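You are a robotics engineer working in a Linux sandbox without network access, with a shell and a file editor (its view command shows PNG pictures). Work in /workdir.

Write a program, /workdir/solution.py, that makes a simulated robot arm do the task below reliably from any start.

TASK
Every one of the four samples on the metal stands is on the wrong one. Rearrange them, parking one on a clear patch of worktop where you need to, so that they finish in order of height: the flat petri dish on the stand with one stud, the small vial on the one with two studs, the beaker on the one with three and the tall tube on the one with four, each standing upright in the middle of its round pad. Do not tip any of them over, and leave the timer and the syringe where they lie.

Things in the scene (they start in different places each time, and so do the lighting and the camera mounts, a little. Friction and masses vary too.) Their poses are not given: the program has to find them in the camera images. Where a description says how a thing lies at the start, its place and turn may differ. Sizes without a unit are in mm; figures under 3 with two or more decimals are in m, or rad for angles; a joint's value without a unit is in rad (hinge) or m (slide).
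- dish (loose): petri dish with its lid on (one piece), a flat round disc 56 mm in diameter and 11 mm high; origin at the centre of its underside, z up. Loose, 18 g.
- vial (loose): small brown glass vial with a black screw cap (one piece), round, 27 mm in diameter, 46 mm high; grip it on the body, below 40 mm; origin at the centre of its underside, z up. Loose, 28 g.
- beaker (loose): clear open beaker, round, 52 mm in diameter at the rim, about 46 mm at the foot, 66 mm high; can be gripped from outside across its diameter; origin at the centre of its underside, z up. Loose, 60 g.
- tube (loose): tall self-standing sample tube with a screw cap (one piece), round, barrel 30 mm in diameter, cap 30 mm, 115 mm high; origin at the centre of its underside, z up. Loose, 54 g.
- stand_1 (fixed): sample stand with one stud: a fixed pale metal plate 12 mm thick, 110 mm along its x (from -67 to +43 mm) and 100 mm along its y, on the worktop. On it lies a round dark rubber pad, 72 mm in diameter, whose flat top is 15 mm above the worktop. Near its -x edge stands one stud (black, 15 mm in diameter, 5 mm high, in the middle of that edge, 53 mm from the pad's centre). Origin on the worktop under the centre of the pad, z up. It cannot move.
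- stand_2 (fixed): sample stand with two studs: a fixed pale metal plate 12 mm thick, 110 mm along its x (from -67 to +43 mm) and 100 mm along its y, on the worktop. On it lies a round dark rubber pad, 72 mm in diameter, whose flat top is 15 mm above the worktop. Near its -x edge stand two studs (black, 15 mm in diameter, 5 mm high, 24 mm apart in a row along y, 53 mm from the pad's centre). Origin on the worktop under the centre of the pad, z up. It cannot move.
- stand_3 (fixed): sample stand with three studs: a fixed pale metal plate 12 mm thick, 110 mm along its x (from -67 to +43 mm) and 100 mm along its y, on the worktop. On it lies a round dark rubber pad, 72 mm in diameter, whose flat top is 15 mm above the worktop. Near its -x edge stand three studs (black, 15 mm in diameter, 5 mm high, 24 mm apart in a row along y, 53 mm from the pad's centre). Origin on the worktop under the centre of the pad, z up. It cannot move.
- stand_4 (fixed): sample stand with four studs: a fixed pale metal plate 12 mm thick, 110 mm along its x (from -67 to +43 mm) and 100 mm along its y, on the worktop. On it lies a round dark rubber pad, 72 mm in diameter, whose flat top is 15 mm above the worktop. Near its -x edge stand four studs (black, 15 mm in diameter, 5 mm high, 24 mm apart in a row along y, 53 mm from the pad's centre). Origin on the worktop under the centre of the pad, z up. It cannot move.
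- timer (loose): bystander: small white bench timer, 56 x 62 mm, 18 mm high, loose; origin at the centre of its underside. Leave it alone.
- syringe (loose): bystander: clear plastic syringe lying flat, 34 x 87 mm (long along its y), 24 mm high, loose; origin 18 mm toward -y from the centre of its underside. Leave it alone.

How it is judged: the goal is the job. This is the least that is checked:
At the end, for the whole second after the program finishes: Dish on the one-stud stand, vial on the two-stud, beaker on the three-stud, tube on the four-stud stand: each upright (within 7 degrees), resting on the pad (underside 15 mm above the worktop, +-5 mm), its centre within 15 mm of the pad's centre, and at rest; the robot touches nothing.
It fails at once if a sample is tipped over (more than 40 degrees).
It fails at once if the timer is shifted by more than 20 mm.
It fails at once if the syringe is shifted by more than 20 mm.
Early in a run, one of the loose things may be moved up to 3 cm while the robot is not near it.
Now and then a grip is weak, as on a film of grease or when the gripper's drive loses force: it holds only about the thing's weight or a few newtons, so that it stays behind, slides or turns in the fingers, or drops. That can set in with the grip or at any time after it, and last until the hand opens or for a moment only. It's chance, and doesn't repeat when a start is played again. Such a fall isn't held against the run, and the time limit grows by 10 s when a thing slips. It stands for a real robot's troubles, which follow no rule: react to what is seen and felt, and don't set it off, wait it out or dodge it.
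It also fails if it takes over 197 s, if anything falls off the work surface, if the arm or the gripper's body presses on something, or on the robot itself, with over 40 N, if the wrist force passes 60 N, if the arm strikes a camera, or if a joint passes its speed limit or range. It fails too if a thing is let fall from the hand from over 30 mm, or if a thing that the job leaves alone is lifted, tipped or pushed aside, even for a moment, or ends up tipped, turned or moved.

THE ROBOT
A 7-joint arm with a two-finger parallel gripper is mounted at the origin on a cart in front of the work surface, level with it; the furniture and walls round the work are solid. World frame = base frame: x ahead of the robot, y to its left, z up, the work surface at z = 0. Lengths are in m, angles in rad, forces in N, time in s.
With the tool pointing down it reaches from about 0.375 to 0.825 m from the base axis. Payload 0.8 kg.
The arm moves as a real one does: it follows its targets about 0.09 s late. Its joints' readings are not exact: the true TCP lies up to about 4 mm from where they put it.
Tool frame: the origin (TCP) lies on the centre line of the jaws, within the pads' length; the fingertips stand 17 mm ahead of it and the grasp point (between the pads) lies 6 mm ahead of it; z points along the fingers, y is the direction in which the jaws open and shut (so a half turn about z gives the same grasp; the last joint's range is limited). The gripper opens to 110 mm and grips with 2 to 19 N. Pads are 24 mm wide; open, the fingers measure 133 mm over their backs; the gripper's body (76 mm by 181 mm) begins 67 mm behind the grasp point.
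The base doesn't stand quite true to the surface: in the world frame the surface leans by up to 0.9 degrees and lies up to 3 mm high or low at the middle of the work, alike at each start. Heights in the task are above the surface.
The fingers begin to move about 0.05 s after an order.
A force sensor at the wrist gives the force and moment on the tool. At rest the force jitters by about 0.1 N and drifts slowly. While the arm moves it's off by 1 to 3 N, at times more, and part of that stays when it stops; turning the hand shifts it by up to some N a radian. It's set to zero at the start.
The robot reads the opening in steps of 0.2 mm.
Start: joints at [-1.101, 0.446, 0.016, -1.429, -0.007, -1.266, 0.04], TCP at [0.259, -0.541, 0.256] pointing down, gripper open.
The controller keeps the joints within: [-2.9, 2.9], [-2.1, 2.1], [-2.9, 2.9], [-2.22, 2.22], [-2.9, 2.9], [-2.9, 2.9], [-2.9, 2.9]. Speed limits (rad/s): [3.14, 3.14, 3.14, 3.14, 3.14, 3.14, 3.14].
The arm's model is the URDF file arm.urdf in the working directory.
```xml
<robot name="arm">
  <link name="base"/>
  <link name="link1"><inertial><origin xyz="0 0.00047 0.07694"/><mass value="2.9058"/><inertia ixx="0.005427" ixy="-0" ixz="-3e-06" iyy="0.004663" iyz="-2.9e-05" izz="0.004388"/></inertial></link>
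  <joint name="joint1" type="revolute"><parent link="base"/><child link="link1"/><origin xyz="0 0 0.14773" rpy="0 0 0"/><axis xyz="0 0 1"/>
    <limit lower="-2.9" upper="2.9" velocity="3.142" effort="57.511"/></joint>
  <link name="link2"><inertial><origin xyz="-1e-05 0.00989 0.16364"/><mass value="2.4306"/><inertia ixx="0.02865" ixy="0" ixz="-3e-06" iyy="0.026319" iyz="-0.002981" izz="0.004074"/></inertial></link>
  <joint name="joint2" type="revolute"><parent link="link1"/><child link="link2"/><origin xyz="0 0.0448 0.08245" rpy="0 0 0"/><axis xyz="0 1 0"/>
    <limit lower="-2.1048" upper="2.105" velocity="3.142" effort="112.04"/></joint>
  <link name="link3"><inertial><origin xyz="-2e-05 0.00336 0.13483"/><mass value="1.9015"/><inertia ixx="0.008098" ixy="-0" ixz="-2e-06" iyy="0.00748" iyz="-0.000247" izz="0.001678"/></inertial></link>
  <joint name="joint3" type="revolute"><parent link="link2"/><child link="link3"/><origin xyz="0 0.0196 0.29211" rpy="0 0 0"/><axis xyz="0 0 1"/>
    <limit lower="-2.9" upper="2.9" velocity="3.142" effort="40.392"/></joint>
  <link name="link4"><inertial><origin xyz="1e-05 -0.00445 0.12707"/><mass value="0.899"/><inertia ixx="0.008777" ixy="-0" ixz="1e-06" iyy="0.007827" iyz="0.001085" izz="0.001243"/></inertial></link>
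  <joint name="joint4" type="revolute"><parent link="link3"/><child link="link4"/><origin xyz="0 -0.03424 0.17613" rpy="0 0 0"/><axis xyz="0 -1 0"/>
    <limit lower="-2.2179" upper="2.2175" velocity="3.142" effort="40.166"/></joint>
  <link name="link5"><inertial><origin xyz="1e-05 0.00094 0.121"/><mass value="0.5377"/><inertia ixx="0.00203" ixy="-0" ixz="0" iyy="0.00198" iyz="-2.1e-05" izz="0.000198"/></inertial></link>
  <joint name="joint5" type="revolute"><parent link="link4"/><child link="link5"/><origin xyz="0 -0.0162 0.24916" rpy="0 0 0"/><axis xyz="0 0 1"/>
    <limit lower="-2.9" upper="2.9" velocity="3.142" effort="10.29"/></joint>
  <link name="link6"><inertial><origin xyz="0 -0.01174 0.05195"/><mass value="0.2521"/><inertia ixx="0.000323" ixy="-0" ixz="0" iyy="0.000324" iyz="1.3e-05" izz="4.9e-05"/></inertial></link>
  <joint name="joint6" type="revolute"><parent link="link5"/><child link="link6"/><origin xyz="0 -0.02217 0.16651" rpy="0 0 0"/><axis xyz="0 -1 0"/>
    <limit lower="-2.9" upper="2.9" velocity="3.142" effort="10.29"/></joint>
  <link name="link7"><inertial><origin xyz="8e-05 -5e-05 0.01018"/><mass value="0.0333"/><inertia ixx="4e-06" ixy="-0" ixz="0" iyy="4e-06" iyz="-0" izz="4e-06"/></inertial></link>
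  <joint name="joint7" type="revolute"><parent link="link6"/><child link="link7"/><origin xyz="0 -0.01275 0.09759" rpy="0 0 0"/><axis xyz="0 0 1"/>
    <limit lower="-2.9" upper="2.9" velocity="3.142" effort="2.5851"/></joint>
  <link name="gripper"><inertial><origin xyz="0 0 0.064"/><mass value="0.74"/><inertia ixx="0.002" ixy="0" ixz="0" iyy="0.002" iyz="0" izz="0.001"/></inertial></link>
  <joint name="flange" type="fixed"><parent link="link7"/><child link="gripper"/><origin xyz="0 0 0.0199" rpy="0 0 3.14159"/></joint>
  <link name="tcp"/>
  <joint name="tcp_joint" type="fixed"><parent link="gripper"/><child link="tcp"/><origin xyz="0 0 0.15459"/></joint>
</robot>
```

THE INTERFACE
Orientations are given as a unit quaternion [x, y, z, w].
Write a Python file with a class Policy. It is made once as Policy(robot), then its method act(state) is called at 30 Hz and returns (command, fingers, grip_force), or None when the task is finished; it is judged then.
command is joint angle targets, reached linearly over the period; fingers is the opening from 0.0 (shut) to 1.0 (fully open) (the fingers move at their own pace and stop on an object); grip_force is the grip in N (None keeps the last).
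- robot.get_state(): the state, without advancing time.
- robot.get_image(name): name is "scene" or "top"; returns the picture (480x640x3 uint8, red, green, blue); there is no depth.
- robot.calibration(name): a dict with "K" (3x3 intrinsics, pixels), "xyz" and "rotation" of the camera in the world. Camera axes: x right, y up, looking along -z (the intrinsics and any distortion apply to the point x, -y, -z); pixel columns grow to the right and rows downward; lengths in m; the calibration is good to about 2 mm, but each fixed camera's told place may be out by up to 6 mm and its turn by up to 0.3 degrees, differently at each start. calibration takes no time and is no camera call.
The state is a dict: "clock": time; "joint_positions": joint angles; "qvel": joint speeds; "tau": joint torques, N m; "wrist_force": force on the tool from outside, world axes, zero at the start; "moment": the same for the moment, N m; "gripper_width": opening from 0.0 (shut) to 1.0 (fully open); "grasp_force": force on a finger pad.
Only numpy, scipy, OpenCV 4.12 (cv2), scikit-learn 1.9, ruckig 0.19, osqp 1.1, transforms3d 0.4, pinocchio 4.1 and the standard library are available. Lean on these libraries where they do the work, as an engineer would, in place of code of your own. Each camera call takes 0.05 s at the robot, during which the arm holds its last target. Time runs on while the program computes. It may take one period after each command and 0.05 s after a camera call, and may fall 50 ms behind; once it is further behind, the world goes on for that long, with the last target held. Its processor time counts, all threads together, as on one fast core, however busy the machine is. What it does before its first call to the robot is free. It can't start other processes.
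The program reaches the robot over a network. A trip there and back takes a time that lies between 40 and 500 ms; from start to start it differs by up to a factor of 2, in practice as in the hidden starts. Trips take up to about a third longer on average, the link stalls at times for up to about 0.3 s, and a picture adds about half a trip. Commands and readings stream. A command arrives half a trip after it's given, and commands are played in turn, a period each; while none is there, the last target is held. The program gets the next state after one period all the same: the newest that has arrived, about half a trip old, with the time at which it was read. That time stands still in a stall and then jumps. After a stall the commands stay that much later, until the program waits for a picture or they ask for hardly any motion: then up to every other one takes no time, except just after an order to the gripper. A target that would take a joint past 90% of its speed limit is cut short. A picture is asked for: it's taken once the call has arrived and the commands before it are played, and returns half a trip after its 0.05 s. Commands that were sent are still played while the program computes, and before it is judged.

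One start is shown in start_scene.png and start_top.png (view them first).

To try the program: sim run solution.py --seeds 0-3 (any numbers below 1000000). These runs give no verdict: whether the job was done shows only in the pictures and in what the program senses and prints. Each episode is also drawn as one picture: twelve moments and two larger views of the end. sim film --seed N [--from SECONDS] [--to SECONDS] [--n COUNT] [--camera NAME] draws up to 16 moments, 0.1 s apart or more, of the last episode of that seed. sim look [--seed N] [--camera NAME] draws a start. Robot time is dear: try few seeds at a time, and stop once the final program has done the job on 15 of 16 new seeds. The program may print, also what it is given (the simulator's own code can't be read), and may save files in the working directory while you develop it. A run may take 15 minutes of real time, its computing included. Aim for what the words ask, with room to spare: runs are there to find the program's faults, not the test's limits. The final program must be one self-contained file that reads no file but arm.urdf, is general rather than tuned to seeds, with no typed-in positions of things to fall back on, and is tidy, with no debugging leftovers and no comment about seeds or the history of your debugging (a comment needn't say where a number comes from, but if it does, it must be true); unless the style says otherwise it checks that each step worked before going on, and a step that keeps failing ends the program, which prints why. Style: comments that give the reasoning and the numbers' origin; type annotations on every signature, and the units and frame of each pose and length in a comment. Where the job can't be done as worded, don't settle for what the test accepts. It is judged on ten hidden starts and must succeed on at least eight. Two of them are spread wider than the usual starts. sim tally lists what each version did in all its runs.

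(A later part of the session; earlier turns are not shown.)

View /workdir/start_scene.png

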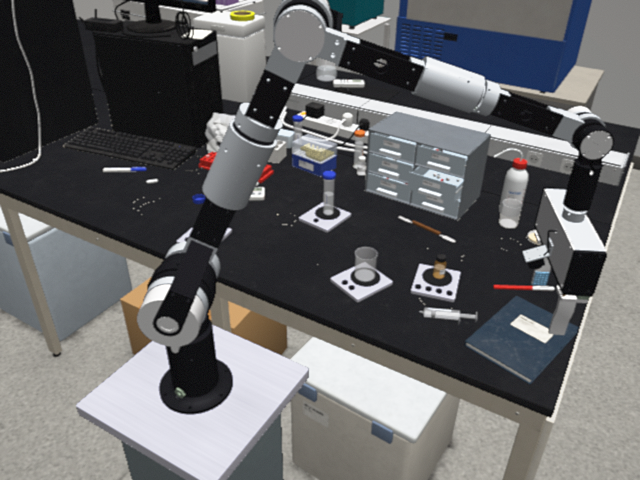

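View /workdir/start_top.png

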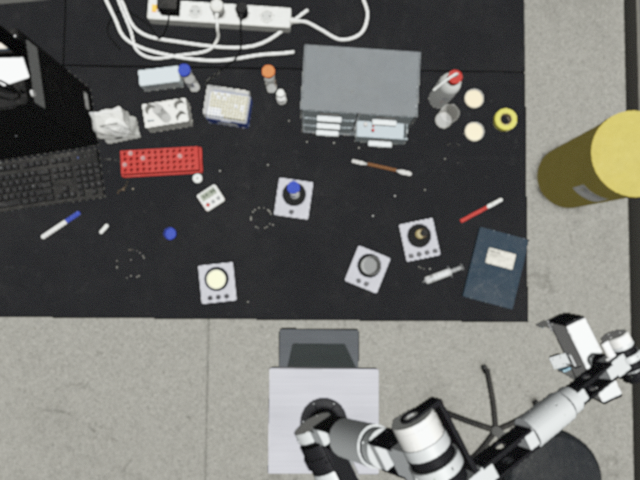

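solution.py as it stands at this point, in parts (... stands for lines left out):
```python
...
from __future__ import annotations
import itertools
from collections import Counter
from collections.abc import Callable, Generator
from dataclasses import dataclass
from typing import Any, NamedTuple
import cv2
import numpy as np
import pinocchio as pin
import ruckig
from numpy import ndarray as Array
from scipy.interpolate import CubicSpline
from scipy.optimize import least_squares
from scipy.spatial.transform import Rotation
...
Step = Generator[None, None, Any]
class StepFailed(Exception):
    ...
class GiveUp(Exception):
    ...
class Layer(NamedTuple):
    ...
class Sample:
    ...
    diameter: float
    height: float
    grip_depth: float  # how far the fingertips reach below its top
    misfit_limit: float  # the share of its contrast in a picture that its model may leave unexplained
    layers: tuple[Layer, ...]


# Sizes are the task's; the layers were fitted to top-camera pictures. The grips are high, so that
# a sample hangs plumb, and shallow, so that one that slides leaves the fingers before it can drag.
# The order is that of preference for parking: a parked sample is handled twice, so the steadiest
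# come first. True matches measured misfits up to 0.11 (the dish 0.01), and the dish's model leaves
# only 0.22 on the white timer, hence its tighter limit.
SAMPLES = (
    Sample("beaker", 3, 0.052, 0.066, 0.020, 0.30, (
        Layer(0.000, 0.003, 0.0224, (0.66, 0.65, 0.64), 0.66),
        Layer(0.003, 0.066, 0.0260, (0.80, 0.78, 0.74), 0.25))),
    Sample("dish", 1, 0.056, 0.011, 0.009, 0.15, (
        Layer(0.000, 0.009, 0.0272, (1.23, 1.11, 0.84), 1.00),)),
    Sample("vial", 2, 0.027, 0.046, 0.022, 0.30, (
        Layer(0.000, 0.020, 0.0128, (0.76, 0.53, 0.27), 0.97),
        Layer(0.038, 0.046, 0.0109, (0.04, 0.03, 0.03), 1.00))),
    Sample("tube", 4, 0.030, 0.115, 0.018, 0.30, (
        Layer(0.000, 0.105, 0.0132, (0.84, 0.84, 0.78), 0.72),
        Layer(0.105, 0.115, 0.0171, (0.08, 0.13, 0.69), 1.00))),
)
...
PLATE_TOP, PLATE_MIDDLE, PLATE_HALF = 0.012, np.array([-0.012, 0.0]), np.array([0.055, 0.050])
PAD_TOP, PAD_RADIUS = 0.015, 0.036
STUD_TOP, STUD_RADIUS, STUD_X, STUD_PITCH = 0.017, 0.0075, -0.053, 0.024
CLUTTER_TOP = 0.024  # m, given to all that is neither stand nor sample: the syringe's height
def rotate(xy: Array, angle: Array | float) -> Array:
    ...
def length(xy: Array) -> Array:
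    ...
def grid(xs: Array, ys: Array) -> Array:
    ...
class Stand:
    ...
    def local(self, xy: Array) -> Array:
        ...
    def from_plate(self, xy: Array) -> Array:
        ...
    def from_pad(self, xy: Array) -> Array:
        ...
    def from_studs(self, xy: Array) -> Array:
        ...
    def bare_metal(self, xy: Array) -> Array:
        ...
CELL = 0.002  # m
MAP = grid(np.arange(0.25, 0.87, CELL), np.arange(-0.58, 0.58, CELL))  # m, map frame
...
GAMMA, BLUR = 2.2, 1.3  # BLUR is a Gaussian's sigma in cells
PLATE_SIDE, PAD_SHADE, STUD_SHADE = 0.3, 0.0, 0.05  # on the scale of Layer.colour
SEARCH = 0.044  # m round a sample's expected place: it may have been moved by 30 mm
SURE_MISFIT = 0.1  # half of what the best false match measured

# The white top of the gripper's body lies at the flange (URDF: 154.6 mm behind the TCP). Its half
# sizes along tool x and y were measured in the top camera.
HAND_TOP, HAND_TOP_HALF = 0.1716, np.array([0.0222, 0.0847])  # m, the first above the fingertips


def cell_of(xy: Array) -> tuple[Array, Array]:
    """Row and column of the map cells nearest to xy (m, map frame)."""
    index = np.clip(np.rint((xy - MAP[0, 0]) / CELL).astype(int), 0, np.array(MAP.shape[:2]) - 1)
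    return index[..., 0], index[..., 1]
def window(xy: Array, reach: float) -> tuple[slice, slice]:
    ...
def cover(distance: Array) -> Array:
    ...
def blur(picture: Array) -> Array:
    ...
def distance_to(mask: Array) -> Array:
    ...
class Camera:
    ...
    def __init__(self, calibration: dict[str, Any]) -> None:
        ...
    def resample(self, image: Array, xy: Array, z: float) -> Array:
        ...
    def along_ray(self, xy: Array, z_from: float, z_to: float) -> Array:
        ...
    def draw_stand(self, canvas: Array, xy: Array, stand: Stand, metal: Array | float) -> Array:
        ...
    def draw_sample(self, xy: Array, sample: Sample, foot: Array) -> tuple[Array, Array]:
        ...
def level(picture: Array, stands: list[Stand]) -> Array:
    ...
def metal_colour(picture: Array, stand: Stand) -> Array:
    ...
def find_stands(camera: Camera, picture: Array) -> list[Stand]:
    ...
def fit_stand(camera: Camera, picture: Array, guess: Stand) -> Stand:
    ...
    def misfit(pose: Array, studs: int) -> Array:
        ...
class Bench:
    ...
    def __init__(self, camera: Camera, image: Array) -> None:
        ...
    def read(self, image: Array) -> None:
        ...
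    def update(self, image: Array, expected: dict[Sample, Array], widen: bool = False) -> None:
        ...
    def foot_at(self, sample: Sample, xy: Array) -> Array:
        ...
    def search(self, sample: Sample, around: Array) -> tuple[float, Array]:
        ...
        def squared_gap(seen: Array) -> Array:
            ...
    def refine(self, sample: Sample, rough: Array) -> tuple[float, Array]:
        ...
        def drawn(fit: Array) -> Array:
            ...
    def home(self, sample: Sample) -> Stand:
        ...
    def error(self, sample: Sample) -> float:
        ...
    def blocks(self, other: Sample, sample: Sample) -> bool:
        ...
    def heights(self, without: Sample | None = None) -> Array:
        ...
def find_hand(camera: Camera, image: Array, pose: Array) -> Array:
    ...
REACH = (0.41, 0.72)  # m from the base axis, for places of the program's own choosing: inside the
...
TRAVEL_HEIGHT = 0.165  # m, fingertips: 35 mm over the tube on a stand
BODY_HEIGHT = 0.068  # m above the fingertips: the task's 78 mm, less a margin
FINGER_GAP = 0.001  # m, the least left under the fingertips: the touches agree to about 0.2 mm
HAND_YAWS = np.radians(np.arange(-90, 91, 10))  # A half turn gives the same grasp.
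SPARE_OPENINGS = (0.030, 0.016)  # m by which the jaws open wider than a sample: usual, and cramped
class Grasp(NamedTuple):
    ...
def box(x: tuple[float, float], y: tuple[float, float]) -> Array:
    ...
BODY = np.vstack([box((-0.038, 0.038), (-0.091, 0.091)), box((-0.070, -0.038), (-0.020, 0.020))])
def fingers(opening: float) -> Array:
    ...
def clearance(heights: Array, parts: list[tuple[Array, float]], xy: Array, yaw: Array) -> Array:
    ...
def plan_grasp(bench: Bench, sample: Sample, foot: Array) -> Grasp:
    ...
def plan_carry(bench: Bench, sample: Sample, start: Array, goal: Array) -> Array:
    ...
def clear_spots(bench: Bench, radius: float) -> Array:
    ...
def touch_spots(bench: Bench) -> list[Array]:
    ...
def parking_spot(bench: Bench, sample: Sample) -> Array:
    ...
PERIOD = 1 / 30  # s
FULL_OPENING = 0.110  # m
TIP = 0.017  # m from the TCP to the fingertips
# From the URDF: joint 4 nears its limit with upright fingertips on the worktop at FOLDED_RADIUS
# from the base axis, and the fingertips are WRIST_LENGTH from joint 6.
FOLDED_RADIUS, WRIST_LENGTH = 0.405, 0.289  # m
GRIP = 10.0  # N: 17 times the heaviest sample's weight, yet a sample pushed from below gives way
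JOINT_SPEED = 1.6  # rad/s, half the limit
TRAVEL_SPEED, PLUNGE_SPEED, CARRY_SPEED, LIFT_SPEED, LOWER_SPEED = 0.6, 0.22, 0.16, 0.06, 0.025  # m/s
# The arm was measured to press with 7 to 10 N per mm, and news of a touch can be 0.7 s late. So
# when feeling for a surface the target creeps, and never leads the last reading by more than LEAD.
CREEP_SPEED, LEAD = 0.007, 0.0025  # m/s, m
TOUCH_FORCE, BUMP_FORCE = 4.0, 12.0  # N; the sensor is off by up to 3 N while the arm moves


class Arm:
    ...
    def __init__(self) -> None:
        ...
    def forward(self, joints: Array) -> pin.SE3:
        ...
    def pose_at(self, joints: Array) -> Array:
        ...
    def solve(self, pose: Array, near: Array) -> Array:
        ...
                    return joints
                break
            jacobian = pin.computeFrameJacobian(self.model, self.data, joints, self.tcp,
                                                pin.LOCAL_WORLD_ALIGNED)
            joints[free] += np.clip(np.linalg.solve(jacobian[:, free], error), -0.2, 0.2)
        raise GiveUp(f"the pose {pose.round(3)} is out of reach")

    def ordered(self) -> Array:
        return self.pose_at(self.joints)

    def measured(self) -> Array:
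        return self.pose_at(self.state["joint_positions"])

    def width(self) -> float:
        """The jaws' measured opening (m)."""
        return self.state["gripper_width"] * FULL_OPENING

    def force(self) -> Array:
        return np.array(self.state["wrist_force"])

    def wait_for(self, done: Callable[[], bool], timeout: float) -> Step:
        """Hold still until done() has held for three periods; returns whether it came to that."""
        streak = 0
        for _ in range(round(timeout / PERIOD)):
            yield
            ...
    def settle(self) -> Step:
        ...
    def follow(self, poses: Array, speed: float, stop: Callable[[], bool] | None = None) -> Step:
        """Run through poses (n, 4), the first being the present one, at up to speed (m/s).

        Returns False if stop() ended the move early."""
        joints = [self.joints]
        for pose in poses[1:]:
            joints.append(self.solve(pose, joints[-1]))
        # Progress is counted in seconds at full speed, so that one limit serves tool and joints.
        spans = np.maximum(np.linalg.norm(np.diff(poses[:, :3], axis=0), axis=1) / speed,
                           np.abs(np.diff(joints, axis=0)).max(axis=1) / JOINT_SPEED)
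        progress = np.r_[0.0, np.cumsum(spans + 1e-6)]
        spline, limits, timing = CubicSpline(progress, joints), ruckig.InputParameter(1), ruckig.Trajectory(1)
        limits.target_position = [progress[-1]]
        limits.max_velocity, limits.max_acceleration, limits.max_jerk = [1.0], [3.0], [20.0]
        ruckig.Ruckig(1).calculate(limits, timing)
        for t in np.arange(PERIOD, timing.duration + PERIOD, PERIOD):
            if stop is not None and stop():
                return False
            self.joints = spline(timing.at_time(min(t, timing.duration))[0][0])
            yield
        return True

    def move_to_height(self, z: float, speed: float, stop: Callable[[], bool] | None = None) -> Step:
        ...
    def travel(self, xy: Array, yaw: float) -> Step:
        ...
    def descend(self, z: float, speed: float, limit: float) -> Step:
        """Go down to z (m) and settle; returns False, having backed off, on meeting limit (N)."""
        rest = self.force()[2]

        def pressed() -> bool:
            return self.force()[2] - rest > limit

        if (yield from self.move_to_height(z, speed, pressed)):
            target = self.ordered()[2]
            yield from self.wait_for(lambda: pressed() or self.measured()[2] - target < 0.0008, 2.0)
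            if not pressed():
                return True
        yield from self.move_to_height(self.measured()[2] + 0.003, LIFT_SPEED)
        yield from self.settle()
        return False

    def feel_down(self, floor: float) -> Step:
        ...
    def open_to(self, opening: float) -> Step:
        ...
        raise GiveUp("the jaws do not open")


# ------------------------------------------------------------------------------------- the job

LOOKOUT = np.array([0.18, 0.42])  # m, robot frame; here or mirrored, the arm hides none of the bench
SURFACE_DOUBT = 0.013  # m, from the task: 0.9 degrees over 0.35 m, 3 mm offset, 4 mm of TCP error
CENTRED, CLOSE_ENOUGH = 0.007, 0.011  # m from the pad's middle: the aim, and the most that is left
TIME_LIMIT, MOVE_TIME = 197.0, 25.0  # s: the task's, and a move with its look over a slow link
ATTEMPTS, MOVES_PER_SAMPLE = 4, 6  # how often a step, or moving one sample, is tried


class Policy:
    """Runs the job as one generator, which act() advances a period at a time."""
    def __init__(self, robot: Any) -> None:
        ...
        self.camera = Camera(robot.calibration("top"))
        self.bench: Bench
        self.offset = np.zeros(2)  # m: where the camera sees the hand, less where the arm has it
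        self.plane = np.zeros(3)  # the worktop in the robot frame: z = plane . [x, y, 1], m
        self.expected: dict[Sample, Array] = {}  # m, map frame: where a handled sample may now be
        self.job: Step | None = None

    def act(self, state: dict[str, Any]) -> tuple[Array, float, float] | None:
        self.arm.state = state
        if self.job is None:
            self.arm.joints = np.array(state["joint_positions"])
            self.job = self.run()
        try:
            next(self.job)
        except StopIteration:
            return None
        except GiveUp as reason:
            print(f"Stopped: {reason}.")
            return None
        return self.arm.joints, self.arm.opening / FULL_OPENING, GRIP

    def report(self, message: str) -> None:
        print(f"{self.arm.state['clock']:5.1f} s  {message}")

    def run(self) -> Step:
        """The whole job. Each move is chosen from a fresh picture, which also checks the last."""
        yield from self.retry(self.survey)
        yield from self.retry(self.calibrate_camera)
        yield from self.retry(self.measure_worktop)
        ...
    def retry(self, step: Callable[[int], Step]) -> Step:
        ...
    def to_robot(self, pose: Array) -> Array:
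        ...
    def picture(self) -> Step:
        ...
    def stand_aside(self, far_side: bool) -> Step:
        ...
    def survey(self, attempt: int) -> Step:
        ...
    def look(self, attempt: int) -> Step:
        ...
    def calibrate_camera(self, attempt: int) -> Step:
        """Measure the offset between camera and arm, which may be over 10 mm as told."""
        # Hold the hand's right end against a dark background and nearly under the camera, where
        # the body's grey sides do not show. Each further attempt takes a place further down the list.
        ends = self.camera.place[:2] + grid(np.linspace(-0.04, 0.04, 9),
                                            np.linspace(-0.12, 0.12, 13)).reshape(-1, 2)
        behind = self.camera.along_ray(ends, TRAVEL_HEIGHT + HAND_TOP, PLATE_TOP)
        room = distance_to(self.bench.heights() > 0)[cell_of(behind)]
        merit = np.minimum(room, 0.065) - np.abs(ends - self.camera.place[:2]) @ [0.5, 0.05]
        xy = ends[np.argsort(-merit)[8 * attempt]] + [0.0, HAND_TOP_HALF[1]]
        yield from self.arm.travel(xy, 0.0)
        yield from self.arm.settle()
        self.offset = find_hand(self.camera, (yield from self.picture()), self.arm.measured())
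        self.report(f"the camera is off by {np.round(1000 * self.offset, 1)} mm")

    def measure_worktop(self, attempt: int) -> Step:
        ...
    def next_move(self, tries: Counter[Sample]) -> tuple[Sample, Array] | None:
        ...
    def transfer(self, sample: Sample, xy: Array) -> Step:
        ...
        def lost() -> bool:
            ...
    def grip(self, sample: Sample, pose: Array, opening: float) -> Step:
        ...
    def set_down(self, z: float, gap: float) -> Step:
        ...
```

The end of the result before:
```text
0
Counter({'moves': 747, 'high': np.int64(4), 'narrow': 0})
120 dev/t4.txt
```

```bash
cd /workdir; python - <<'E'
s=open('solution.py').read()
def rep(a,b):
    global s
    assert s.count(a)==1,a
    s=s.replace(a,b)
a=s.index("# Sizes are the task's;"); b=s.index("SAMPLES = (")
s=s[:a]+'''# Sizes are the task's; the layers are simplified from a fit to top-camera pictures. True matches
# measured misfits up to 0.11 (the dish 0.01); the dish's limit is tighter because its model leaves
# only 0.22 on the white timer. The grips are high, so that a sample hangs plumb, and shallow, so
# that one that slides leaves the fingers before it can drag. The order is that of preference for
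# parking: a parked sample is handled twice, so the steadiest come first.
'''+s[b:]
rep('''        spline, limits, timing = CubicSpline(progress, joints), ruckig.InputParameter(1), ruckig.Trajectory(1)
''','''        spline = CubicSpline(progress, joints)
        limits, timing = ruckig.InputParameter(1), ruckig.Trajectory(1)
''')
rep("        limits.max_velocity, limits.max_acc","        # Full speed is reached in about half a second, which does not jolt a held sample.\n        limits.max_velocity, limits.max_acc")
rep('''    def ordered(self) -> Array:
''','''    def ordered(self) -> Array:
        """The pose last asked for."""
''')
rep('''    def measured(self) -> Array:
''','''    def measured(self) -> Array:
        """The pose by the newest joint readings, which are half a network trip old."""
''')
rep('''    def force(self) -> Array:
        return np.array(self.state["wrist_force"])
''','''    def upward_force(self) -> float:
        """How hard (N) the tool is pushed up; it drifts, so only changes mean anything."""
        return float(self.state["wrist_force"][2])
''')
s=s.replace("self.force()[2]","self.upward_force()")
rep('''    def report(self, message: str) -> None:
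''','''    def report(self, message: str) -> None:
        """Print a line of progress."""
''')
rep('''tuple[Array, float, float] | None:
''','''tuple[Array, float, float] | None:
        """One period's orders: joint angles (rad), opening (0 to 1) and grip (N); None at the end."""
''')
rep("TRAVEL_SPEED, PLUNGE_SPEED,","# Fast with the hand empty; slow with a sample, so that one that slips lands without toppling.\nTRAVEL_SPEED, PLUNGE_SPEED,")
rep("CENTRED, CLOSE_ENOUGH = 0.007, 0.011  # m from the pad's middle: the aim, and the most that is left","# Samples were measured to land up to 6 mm from the pad's middle. One further off than CENTRED is\n# set down again while there is time to spare, and one further off than CLOSE_ENOUGH in any case.\nCENTRED, CLOSE_ENOUGH = 0.007, 0.011  # m")
rep("the camera, which may" if False else "which may be over 10 mm as told","which by the task may exceed 10 mm")
rep('''HAND_TOP, HAND_TOP_HALF = ''','''HAND_TOP, HAND_TOP_HALF = ''')
open('solution.py','w').write(s)
E
sed -n '1,75p;395,440p;680,900p' solution.py; awk 'length>105' solution.py; python -m pyflakes solution.py 2>&1 | head -3
```

```bash
cd /workdir; sim run solution.py --seeds 1000-1003
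```

```text
"""Sort four samples onto their stands by height, parking one on the worktop where needed.

The stands and samples are found by fitting drawn models to the top camera's picture. The camera
is tied to the arm by a picture of the hand, and the worktop's plane by three fingertip touches.
The program then looks, makes one move, and looks again, until every sample is on its own pad.

Units are m, rad, N and s throughout. There are two frames, both with x ahead, y left and z up:
  map frame    where the top camera, as told, sees things; z is the height above the worktop.
  robot frame  the base frame, as the joint readings give it.
A pose is [x, y, z, yaw]: the point midway between the fingertips, the tool pointing down and its
x axis turned by yaw from the frame's x axis. The jaws open at right angles to that axis.
"""
from __future__ import annotations

import itertools
from collections import Counter
from collections.abc import Callable, Generator
from dataclasses import dataclass
from typing import Any, NamedTuple

import cv2
import numpy as np
import pinocchio as pin
import ruckig
from numpy import ndarray as Array
from scipy.interpolate import CubicSpline
from scipy.optimize import least_squares
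from scipy.spatial.transform import Rotation

# A step yields once per control period and may return a result.
Step = Generator[None, None, Any]


class StepFailed(Exception):
    """A step did not work, but may do so after a fresh look."""


class GiveUp(Exception):
    """The job cannot be finished."""


# ---------------------------------------------------------------------------------- the things

class Layer(NamedTuple):
    """A round slice of a sample as it looks from above."""
    low: float  # m above the sample's underside
    high: float  # m above the sample's underside
    radius: float  # m
    colour: tuple[float, float, float]  # linear RGB: 0 is the worktop's shade, 1 the plates'
    opacity: float


@dataclass(frozen=True)
class Sample:
    """A sample's sizes (m), the stand it belongs on, and its looks from the bottom up."""
    name: str
    studs: int
    diameter: float
    height: float
    grip_depth: float  # how far the fingertips reach below its top
    misfit_limit: float  # the share of its contrast in a picture that its model may leave unexplained
    layers: tuple[Layer, ...]


# Sizes are the task's; the layers are simplified from a fit to top-camera pictures. True matches
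# measured misfits up to 0.11 (the dish 0.01); the dish's limit is tighter because its model leaves
# only 0.22 on the white timer. The grips are high, so that a sample hangs plumb, and shallow, so
# that one that slides leaves the fingers before it can drag. The order is that of preference for
# parking: a parked sample is handled twice, so the steadiest come first.
SAMPLES = (
    Sample("beaker", 3, 0.052, 0.066, 0.020, 0.30, (
        Layer(0.000, 0.003, 0.0224, (0.66, 0.65, 0.64), 0.66),
        Layer(0.003, 0.066, 0.0260, (0.80, 0.78, 0.74), 0.25))),
    Sample("dish", 1, 0.056, 0.011, 0.009, 0.15, (
        Layer(0.000, 0.009, 0.0272, (1.23, 1.11, 0.84), 1.00),)),
        return next(stand for stand in self.stands if stand.studs == sample.studs)

    def error(self, sample: Sample) -> float:
        """How far (m) a sample is from the middle of its own pad."""
        return float(length(self.feet[sample][:2] - self.home(sample).centre))

    def blocks(self, other: Sample, sample: Sample) -> bool:
        """Whether other stands within 20 mm of the room that sample needs on its own pad."""
        apart = length(self.feet[other][:2] - self.home(sample).centre)
        return other != sample and apart < (sample.diameter + other.diameter) / 2 + 0.020

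    def heights(self, without: Sample | None = None) -> Array:
        """The height (m) of what is in each map cell, leaving out one sample."""
        heights = np.maximum(self.relief, CLUTTER_TOP * self.clutter)
        for sample, foot in self.feet.items():
            if sample != without:
                heights[length(MAP - foot[:2]) < sample.diameter / 2] = foot[2] + sample.height
        return heights


def find_hand(camera: Camera, image: Array, pose: Array) -> Array:
    """How far (m) the camera sees the hand from its robot-frame pose, which must have yaw 0.

    The wrist hides the left half of the hand's white top, so the right end's edges are used."""
    step = 0.0005  # m
    axis = np.arange(-0.05, 0.05 + step / 2, step)
    end = pose[:2] - [0.0, HAND_TOP_HALF[1]]
    grey = camera.resample(image, end + grid(axis, axis), pose[2] + HAND_TOP).mean(axis=2)
    # The template is the last 25 mm of the white top with 6 mm of dark round it.
    xy = grid(np.arange(-0.030, 0.030 + step / 2, step), np.arange(-0.006, 0.025, step))
    template = (np.abs(xy[..., 0]) < HAND_TOP_HALF[0] + step / 2) & (xy[..., 1] > -step / 2)
    template = cv2.GaussianBlur(template.astype(np.float32), (0, 0), 0.0018 / step)
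    match = cv2.matchTemplate(grey, template, cv2.TM_CCOEFF_NORMED)
    best = np.unravel_index(np.argmax(match), match.shape)
    if match[best] < 0.85:
        raise StepFailed("the hand cannot be made out in the top camera")
    return axis[list(best)] - xy[0, 0]


# ------------------------------------------------------------------------------------ planning

REACH = (0.41, 0.72)  # m from the base axis, for places of the program's own choosing: inside the
#                       arm's reach, and short of the tall things at the back of the bench
TRAVEL_HEIGHT = 0.165  # m, fingertips: 35 mm over the tube on a stand
BODY_HEIGHT = 0.068  # m above the fingertips: the task's 78 mm, less a margin
FINGER_GAP = 0.001  # m, the least left under the fingertips: the touches agree to about 0.2 mm
            yield
        return True

    def move_to_height(self, z: float, speed: float, stop: Callable[[], bool] | None = None) -> Step:
        """Move the fingertips straight up or down to z (m); returns False if stopped early."""
        poses = np.tile(self.ordered(), (10, 1))
        poses[:, 2] = np.linspace(poses[0, 2], z, len(poses))
        return (yield from self.follow(poses, speed, stop))

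    def travel(self, xy: Array, yaw: float) -> Step:
        """Rise to TRAVEL_HEIGHT if below it, then swing round the base to above xy (m)."""
        if self.ordered()[2] < TRAVEL_HEIGHT - 0.001:
            yield from self.move_to_height(TRAVEL_HEIGHT, PLUNGE_SPEED)
        x, y, z, turn = self.ordered()
        radius, bearing, z, turn = np.linspace(
            [np.hypot(x, y), np.arctan2(y, x), z, turn],
            [length(xy), np.arctan2(xy[1], xy[0]), TRAVEL_HEIGHT, yaw], 25).T
        poses = np.column_stack([radius * np.cos(bearing), radius * np.sin(bearing), z, turn])
        yield from self.follow(poses, TRAVEL_SPEED)

    def descend(self, z: float, speed: float, limit: float) -> Step:
        """Go down to z (m) and settle; returns False, having backed off, on meeting limit (N)."""
        rest = self.upward_force()

        def pressed() -> bool:
            return self.upward_force() - rest > limit

        if (yield from self.move_to_height(z, speed, pressed)):
            target = self.ordered()[2]
            yield from self.wait_for(lambda: pressed() or self.measured()[2] - target < 0.0008, 2.0)
            if not pressed():
                return True
        yield from self.move_to_height(self.measured()[2] + 0.003, LIFT_SPEED)
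        yield from self.settle()
        return False

    def feel_down(self, floor: float) -> Step:
        """Creep down until something pushes back, and ease off to there.

        Returns the fingertips' height (m) at the touch, or None if they got to floor (m)."""
        pose, rest = self.ordered(), self.upward_force()
        for _ in range(round(12.0 / PERIOD)):
            z = self.measured()[2]
            if self.upward_force() - rest > TOUCH_FORCE:
                self.joints = self.solve(np.r_[pose[:2], z, pose[3]], self.joints)
                yield
                return z
            if z < floor + 0.0005:
                return None
            pose[2] = min(pose[2], max(pose[2] - CREEP_SPEED * PERIOD, z - LEAD, floor))
            self.joints = self.solve(pose, self.joints)
            yield
        raise StepFailed("the arm is held up on its way down")

    def open_to(self, opening: float) -> Step:
        """Open the jaws to opening (m) and wait for them."""
        self.opening = opening
        for _ in range(2):
            if (yield from self.wait_for(lambda: self.width() > opening - 0.004, 2.0)):
                return
            # A fingertip that rests on something is held by friction: lift it free.
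            yield from self.move_to_height(self.ordered()[2] + 0.006, LIFT_SPEED)
        raise GiveUp("the jaws do not open")


# ------------------------------------------------------------------------------------- the job

LOOKOUT = np.array([0.18, 0.42])  # m, robot frame; here or mirrored, the arm hides none of the bench
SURFACE_DOUBT = 0.013  # m, from the task: 0.9 degrees over 0.35 m, 3 mm offset, 4 mm of TCP error
# Samples were measured to land up to 6 mm from the pad's middle. One further off than CENTRED is
# set down again while there is time to spare, and one further off than CLOSE_ENOUGH in any case.
CENTRED, CLOSE_ENOUGH = 0.007, 0.011  # m
TIME_LIMIT, MOVE_TIME = 197.0, 25.0  # s: the task's, and a move with its look over a slow link
ATTEMPTS, MOVES_PER_SAMPLE = 4, 6  # how often a step, or moving one sample, is tried


class Policy:
    """Runs the job as one generator, which act() advances a period at a time."""

    def __init__(self, robot: Any) -> None:
        self.arm = Arm()
        self.robot = robot
        self.camera = Camera(robot.calibration("top"))
        self.bench: Bench
        self.offset = np.zeros(2)  # m: where the camera sees the hand, less where the arm has it
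        self.plane = np.zeros(3)  # the worktop in the robot frame: z = plane . [x, y, 1], m
        self.expected: dict[Sample, Array] = {}  # m, map frame: where a handled sample may now be
        self.job: Step | None = None

    def act(self, state: dict[str, Any]) -> tuple[Array, float, float] | None:
        """One period's orders: joint angles (rad), opening (0 to 1) and grip (N); None at the end."""
        self.arm.state = state
        if self.job is None:
            self.arm.joints = np.array(state["joint_positions"])
            self.job = self.run()
        try:
            next(self.job)
        except StopIteration:
            return None
        except GiveUp as reason:
            print(f"Stopped: {reason}.")
            return None
        return self.arm.joints, self.arm.opening / FULL_OPENING, GRIP

    def report(self, message: str) -> None:
        """Print a line of progress."""
        print(f"{self.arm.state['clock']:5.1f} s  {message}")

    def run(self) -> Step:
        """The whole job. Each move is chosen from a fresh picture, which also checks the last."""
        yield from self.retry(self.survey)
        yield from self.retry(self.calibrate_camera)
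        yield from self.retry(self.measure_worktop)
        tries: Counter[Sample] = Counter()
        while True:
            yield from self.retry(self.look)
            move = self.next_move(tries)
            if move is None:
                self.report("done; off centre by " + ", ".join(
                    f"{1000 * self.bench.error(sample):.1f} mm ({sample.name})" for sample in SAMPLES))
                return
            sample, xy = move
            tries[sample] += 1
            if tries[sample] > MOVES_PER_SAMPLE:
                raise GiveUp(f"the {sample.name} is not in place after {MOVES_PER_SAMPLE} tries")
            try:
                yield from self.transfer(sample, xy)
            except StepFailed as reason:
                self.report(f"{reason}; looking again")

    def retry(self, step: Callable[[int], Step]) -> Step:
        """Run a step, which is told the number of its attempt, until it works."""
        for attempt in range(ATTEMPTS):
            try:
                return (yield from step(attempt))
            except StepFailed as reason:
                self.report(str(reason))
        raise GiveUp(f"the step '{step.__name__}' failed {ATTEMPTS} times")

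    def to_robot(self, pose: Array) -> Array:
        """A map-frame pose in the robot frame."""
        lift = self.plane @ np.r_[pose[:2], 1.0]
        # The map takes the worktop as level, so a thing really lies along its line of sight.
        xy = self.camera.along_ray(pose[:2], 0.0, lift) - self.offset
        return np.r_[xy, pose[2] + lift, pose[3]]

    def picture(self) -> Step:
        """The top camera's picture, once the arm has had time to catch up with its target."""
        for _ in range(5):
            yield
        return self.robot.get_image("top")

    def stand_aside(self, far_side: bool) -> Step:
        """Swing to the lookout on the side where the arm is, or on the other side."""
        xy = LOOKOUT * [1, np.copysign(1, self.arm.ordered()[1]) * (-1 if far_side else 1)]
        yield from self.arm.travel(xy, np.arctan2(xy[1], xy[0]))

    def survey(self, attempt: int) -> Step:
        """Find the stands and the samples. The arm starts out of the camera's way."""
        if attempt:
            yield from self.stand_aside(far_side=True)
        self.bench = Bench(self.camera, (yield from self.picture()))

    def look(self, attempt: int) -> Step:
        """Get the arm out of the way and find the samples again.

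        Later attempts search more widely, and from the other side in case the arm hid one."""
        yield from self.stand_aside(far_side=attempt == 2)
        self.bench.update((yield from self.picture()), self.expected, widen=attempt % 2 == 1)
        self.expected = {}

    def calibrate_camera(self, attempt: int) -> Step:
        """Measure the offset between camera and arm, which by the task may exceed 10 mm."""
        # Hold the hand's right end against a dark background and nearly under the camera, where
        # the body's grey sides do not show. Each further attempt takes a place further down the list.
        ends = self.camera.place[:2] + grid(np.linspace(-0.04, 0.04, 9),
                                            np.linspace(-0.12, 0.12, 13)).reshape(-1, 2)
        behind = self.camera.along_ray(ends, TRAVEL_HEIGHT + HAND_TOP, PLATE_TOP)
        room = distance_to(self.bench.heights() > 0)[cell_of(behind)]
        merit = np.minimum(room, 0.065) - np.abs(ends - self.camera.place[:2]) @ [0.5, 0.05]
        xy = ends[np.argsort(-merit)[8 * attempt]] + [0.0, HAND_TOP_HALF[1]]
        yield from self.arm.travel(xy, 0.0)
        yield from self.arm.settle()
        self.offset = find_hand(self.camera, (yield from self.picture()), self.arm.measured())
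        self.report(f"the camera is off by {np.round(1000 * self.offset, 1)} mm")

    def measure_worktop(self, attempt: int) -> Step:
        """Touch the worktop in three places: the dish leaves only 2 mm for an error in height."""
        if attempt:
            yield from self.retry(self.look)
        arm, touches = self.arm, []
        arm.opening = 0.010
        for xy in touch_spots(self.bench):
            yield from arm.travel(xy - self.offset, 0.0)
            if not (yield from arm.descend(SURFACE_DOUBT, PLUNGE_SPEED, BUMP_FORCE)):
                raise StepFailed("the hand met something above the worktop")
            z = yield from arm.feel_down(-SURFACE_DOUBT)
            if z is None:
                raise StepFailed("the worktop could not be felt")
            touches.append([*xy, z])
        touches = np.array(touches)
        plane = np.linalg.solve(np.column_stack([touches[:, :2], np.ones(3)]), touches[:, 2])
        if length(plane[:2]) > np.radians(1.6):  # The task's 0.9 degrees, and the arm's own errors.
            raise StepFailed("the three touches do not fit a level worktop")
        self.plane = plane
        self.report(f"the worktop leans by {np.degrees(length(plane[:2])):.2f} degrees")

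    def next_move(self, tries: Counter[Sample]) -> tuple[Sample, Array] | None:
        """Which sample to move next and where to (m, map frame); None when all are home."""
        bench = self.bench
        astray = [sample for sample in SAMPLES if bench.error(sample) > CLOSE_ENOUGH]
        if not astray and self.arm.state["clock"] < TIME_LIMIT - 2 * MOVE_TIME:
            astray = [sample for sample in SAMPLES if bench.error(sample) > CENTRED and tries[sample] < 3]
        if not astray:
            return None
        for sample in astray:
            if not any(bench.blocks(other, sample) for other in SAMPLES):
                self.report(f"{sample.name} to stand {sample.studs}")
                return sample, bench.home(sample).centre
        # Every pad that is wanted is taken, so the samples form a ring: break it by parking one.
        sample = next(other for other in SAMPLES if any(bench.blocks(other, s) for s in astray))
            astray = [sample for sample in SAMPLES if bench.error(sample) > CENTRED and tries[sample] < 3]
```

```text
seed 1000: ran (94.42 s, 4.54 s of it while the program computed)
  peaks (forces smoothed over 0.04 s; joint_speed as a share of its limit): {'wrist_N': 12.19, 'joint_speed': 0.49}
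  printed:
      4.2 s  the camera is off by [2.5 3.5] mm
     22.4 s  the worktop leans by 0.70 degrees
     24.8 s  beaker to the worktop
     38.1 s  vial to stand 2
     53.1 s  tube to stand 4
     66.1 s  dish to stand 1
     80.2 s  beaker to stand 3
     92.5 s  done; off centre by 3.7 mm (beaker), 2.1 mm (dish), 3.1 mm (vial), 2.6 mm (tube)
seed 1001: ran (105.82 s, 5.86 s of it while the program computed)
  peaks (forces smoothed over 0.04 s; joint_speed as a share of its limit): {'wrist_N': 13.62, 'joint_speed': 0.45}
  printed:
      4.7 s  the camera is off by [ 1.  -4.5] mm
     23.8 s  the worktop leans by 0.70 degrees
     26.1 s  beaker to the worktop
     39.4 s  dish to stand 1
     53.6 s  tube to stand 4
     68.2 s  vial to stand 2
     74.2 s  the vial slipped out of the fingers; looking again
     76.8 s  vial to stand 2
     91.2 s  beaker to stand 3
    104.0 s  done; off centre by 1.2 mm (beaker), 1.3 mm (dish), 4.3 mm (vial), 4.2 mm (tube)
seed 1002: ran (95.52 s, 4.2 s of it while the program computed)
  peaks (forces smoothed over 0.04 s; joint_speed as a share of its limit): {'wrist_N': 15.1, 'joint_speed': 0.43}
  printed:
      3.8 s  the camera is off by [ 1.  -3.5] mm
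     21.3 s  the worktop leans by 0.69 degrees
     23.8 s  beaker to the worktop
     37.2 s  vial to stand 2
     50.9 s  tube to stand 4
     63.5 s  dish to stand 1
     80.6 s  beaker to stand 3
     93.5 s  done; off centre by 1.9 mm (beaker), 6.0 mm (dish), 1.9 mm (vial), 1.5 mm (tube)
seed 1003: ran (101.18 s, 4.83 s of it while the program computed)
  peaks (forces smoothed over 0.04 s; joint_speed as a share of its limit): {'wrist_N': 19.8, 'joint_speed': 0.44}
  printed:
      4.4 s  the camera is off by [0.5 6. ] mm
     21.8 s  the worktop leans by 0.70 degrees
     24.3 s  beaker to the worktop
     37.9 s  vial to stand 2
     52.7 s  tube to stand 4
     65.8 s  dish to stand 1
     86.4 s  beaker to stand 3
     99.2 s  done; off centre by 2.6 mm (beaker), 2.9 mm (dish), 4.0 mm (vial), 3.0 mm (tube)
seed 1000 drawn, picture: /workdir/pics/film_18_1000.png
seed 1001 drawn, picture: /workdir/pics/film_18_1001.png
seed 1002 drawn, picture: /workdir/pics/film_18_1002.png
seed 1003 drawn, picture: /workdir/pics/film_18_1003.png
4 run
```

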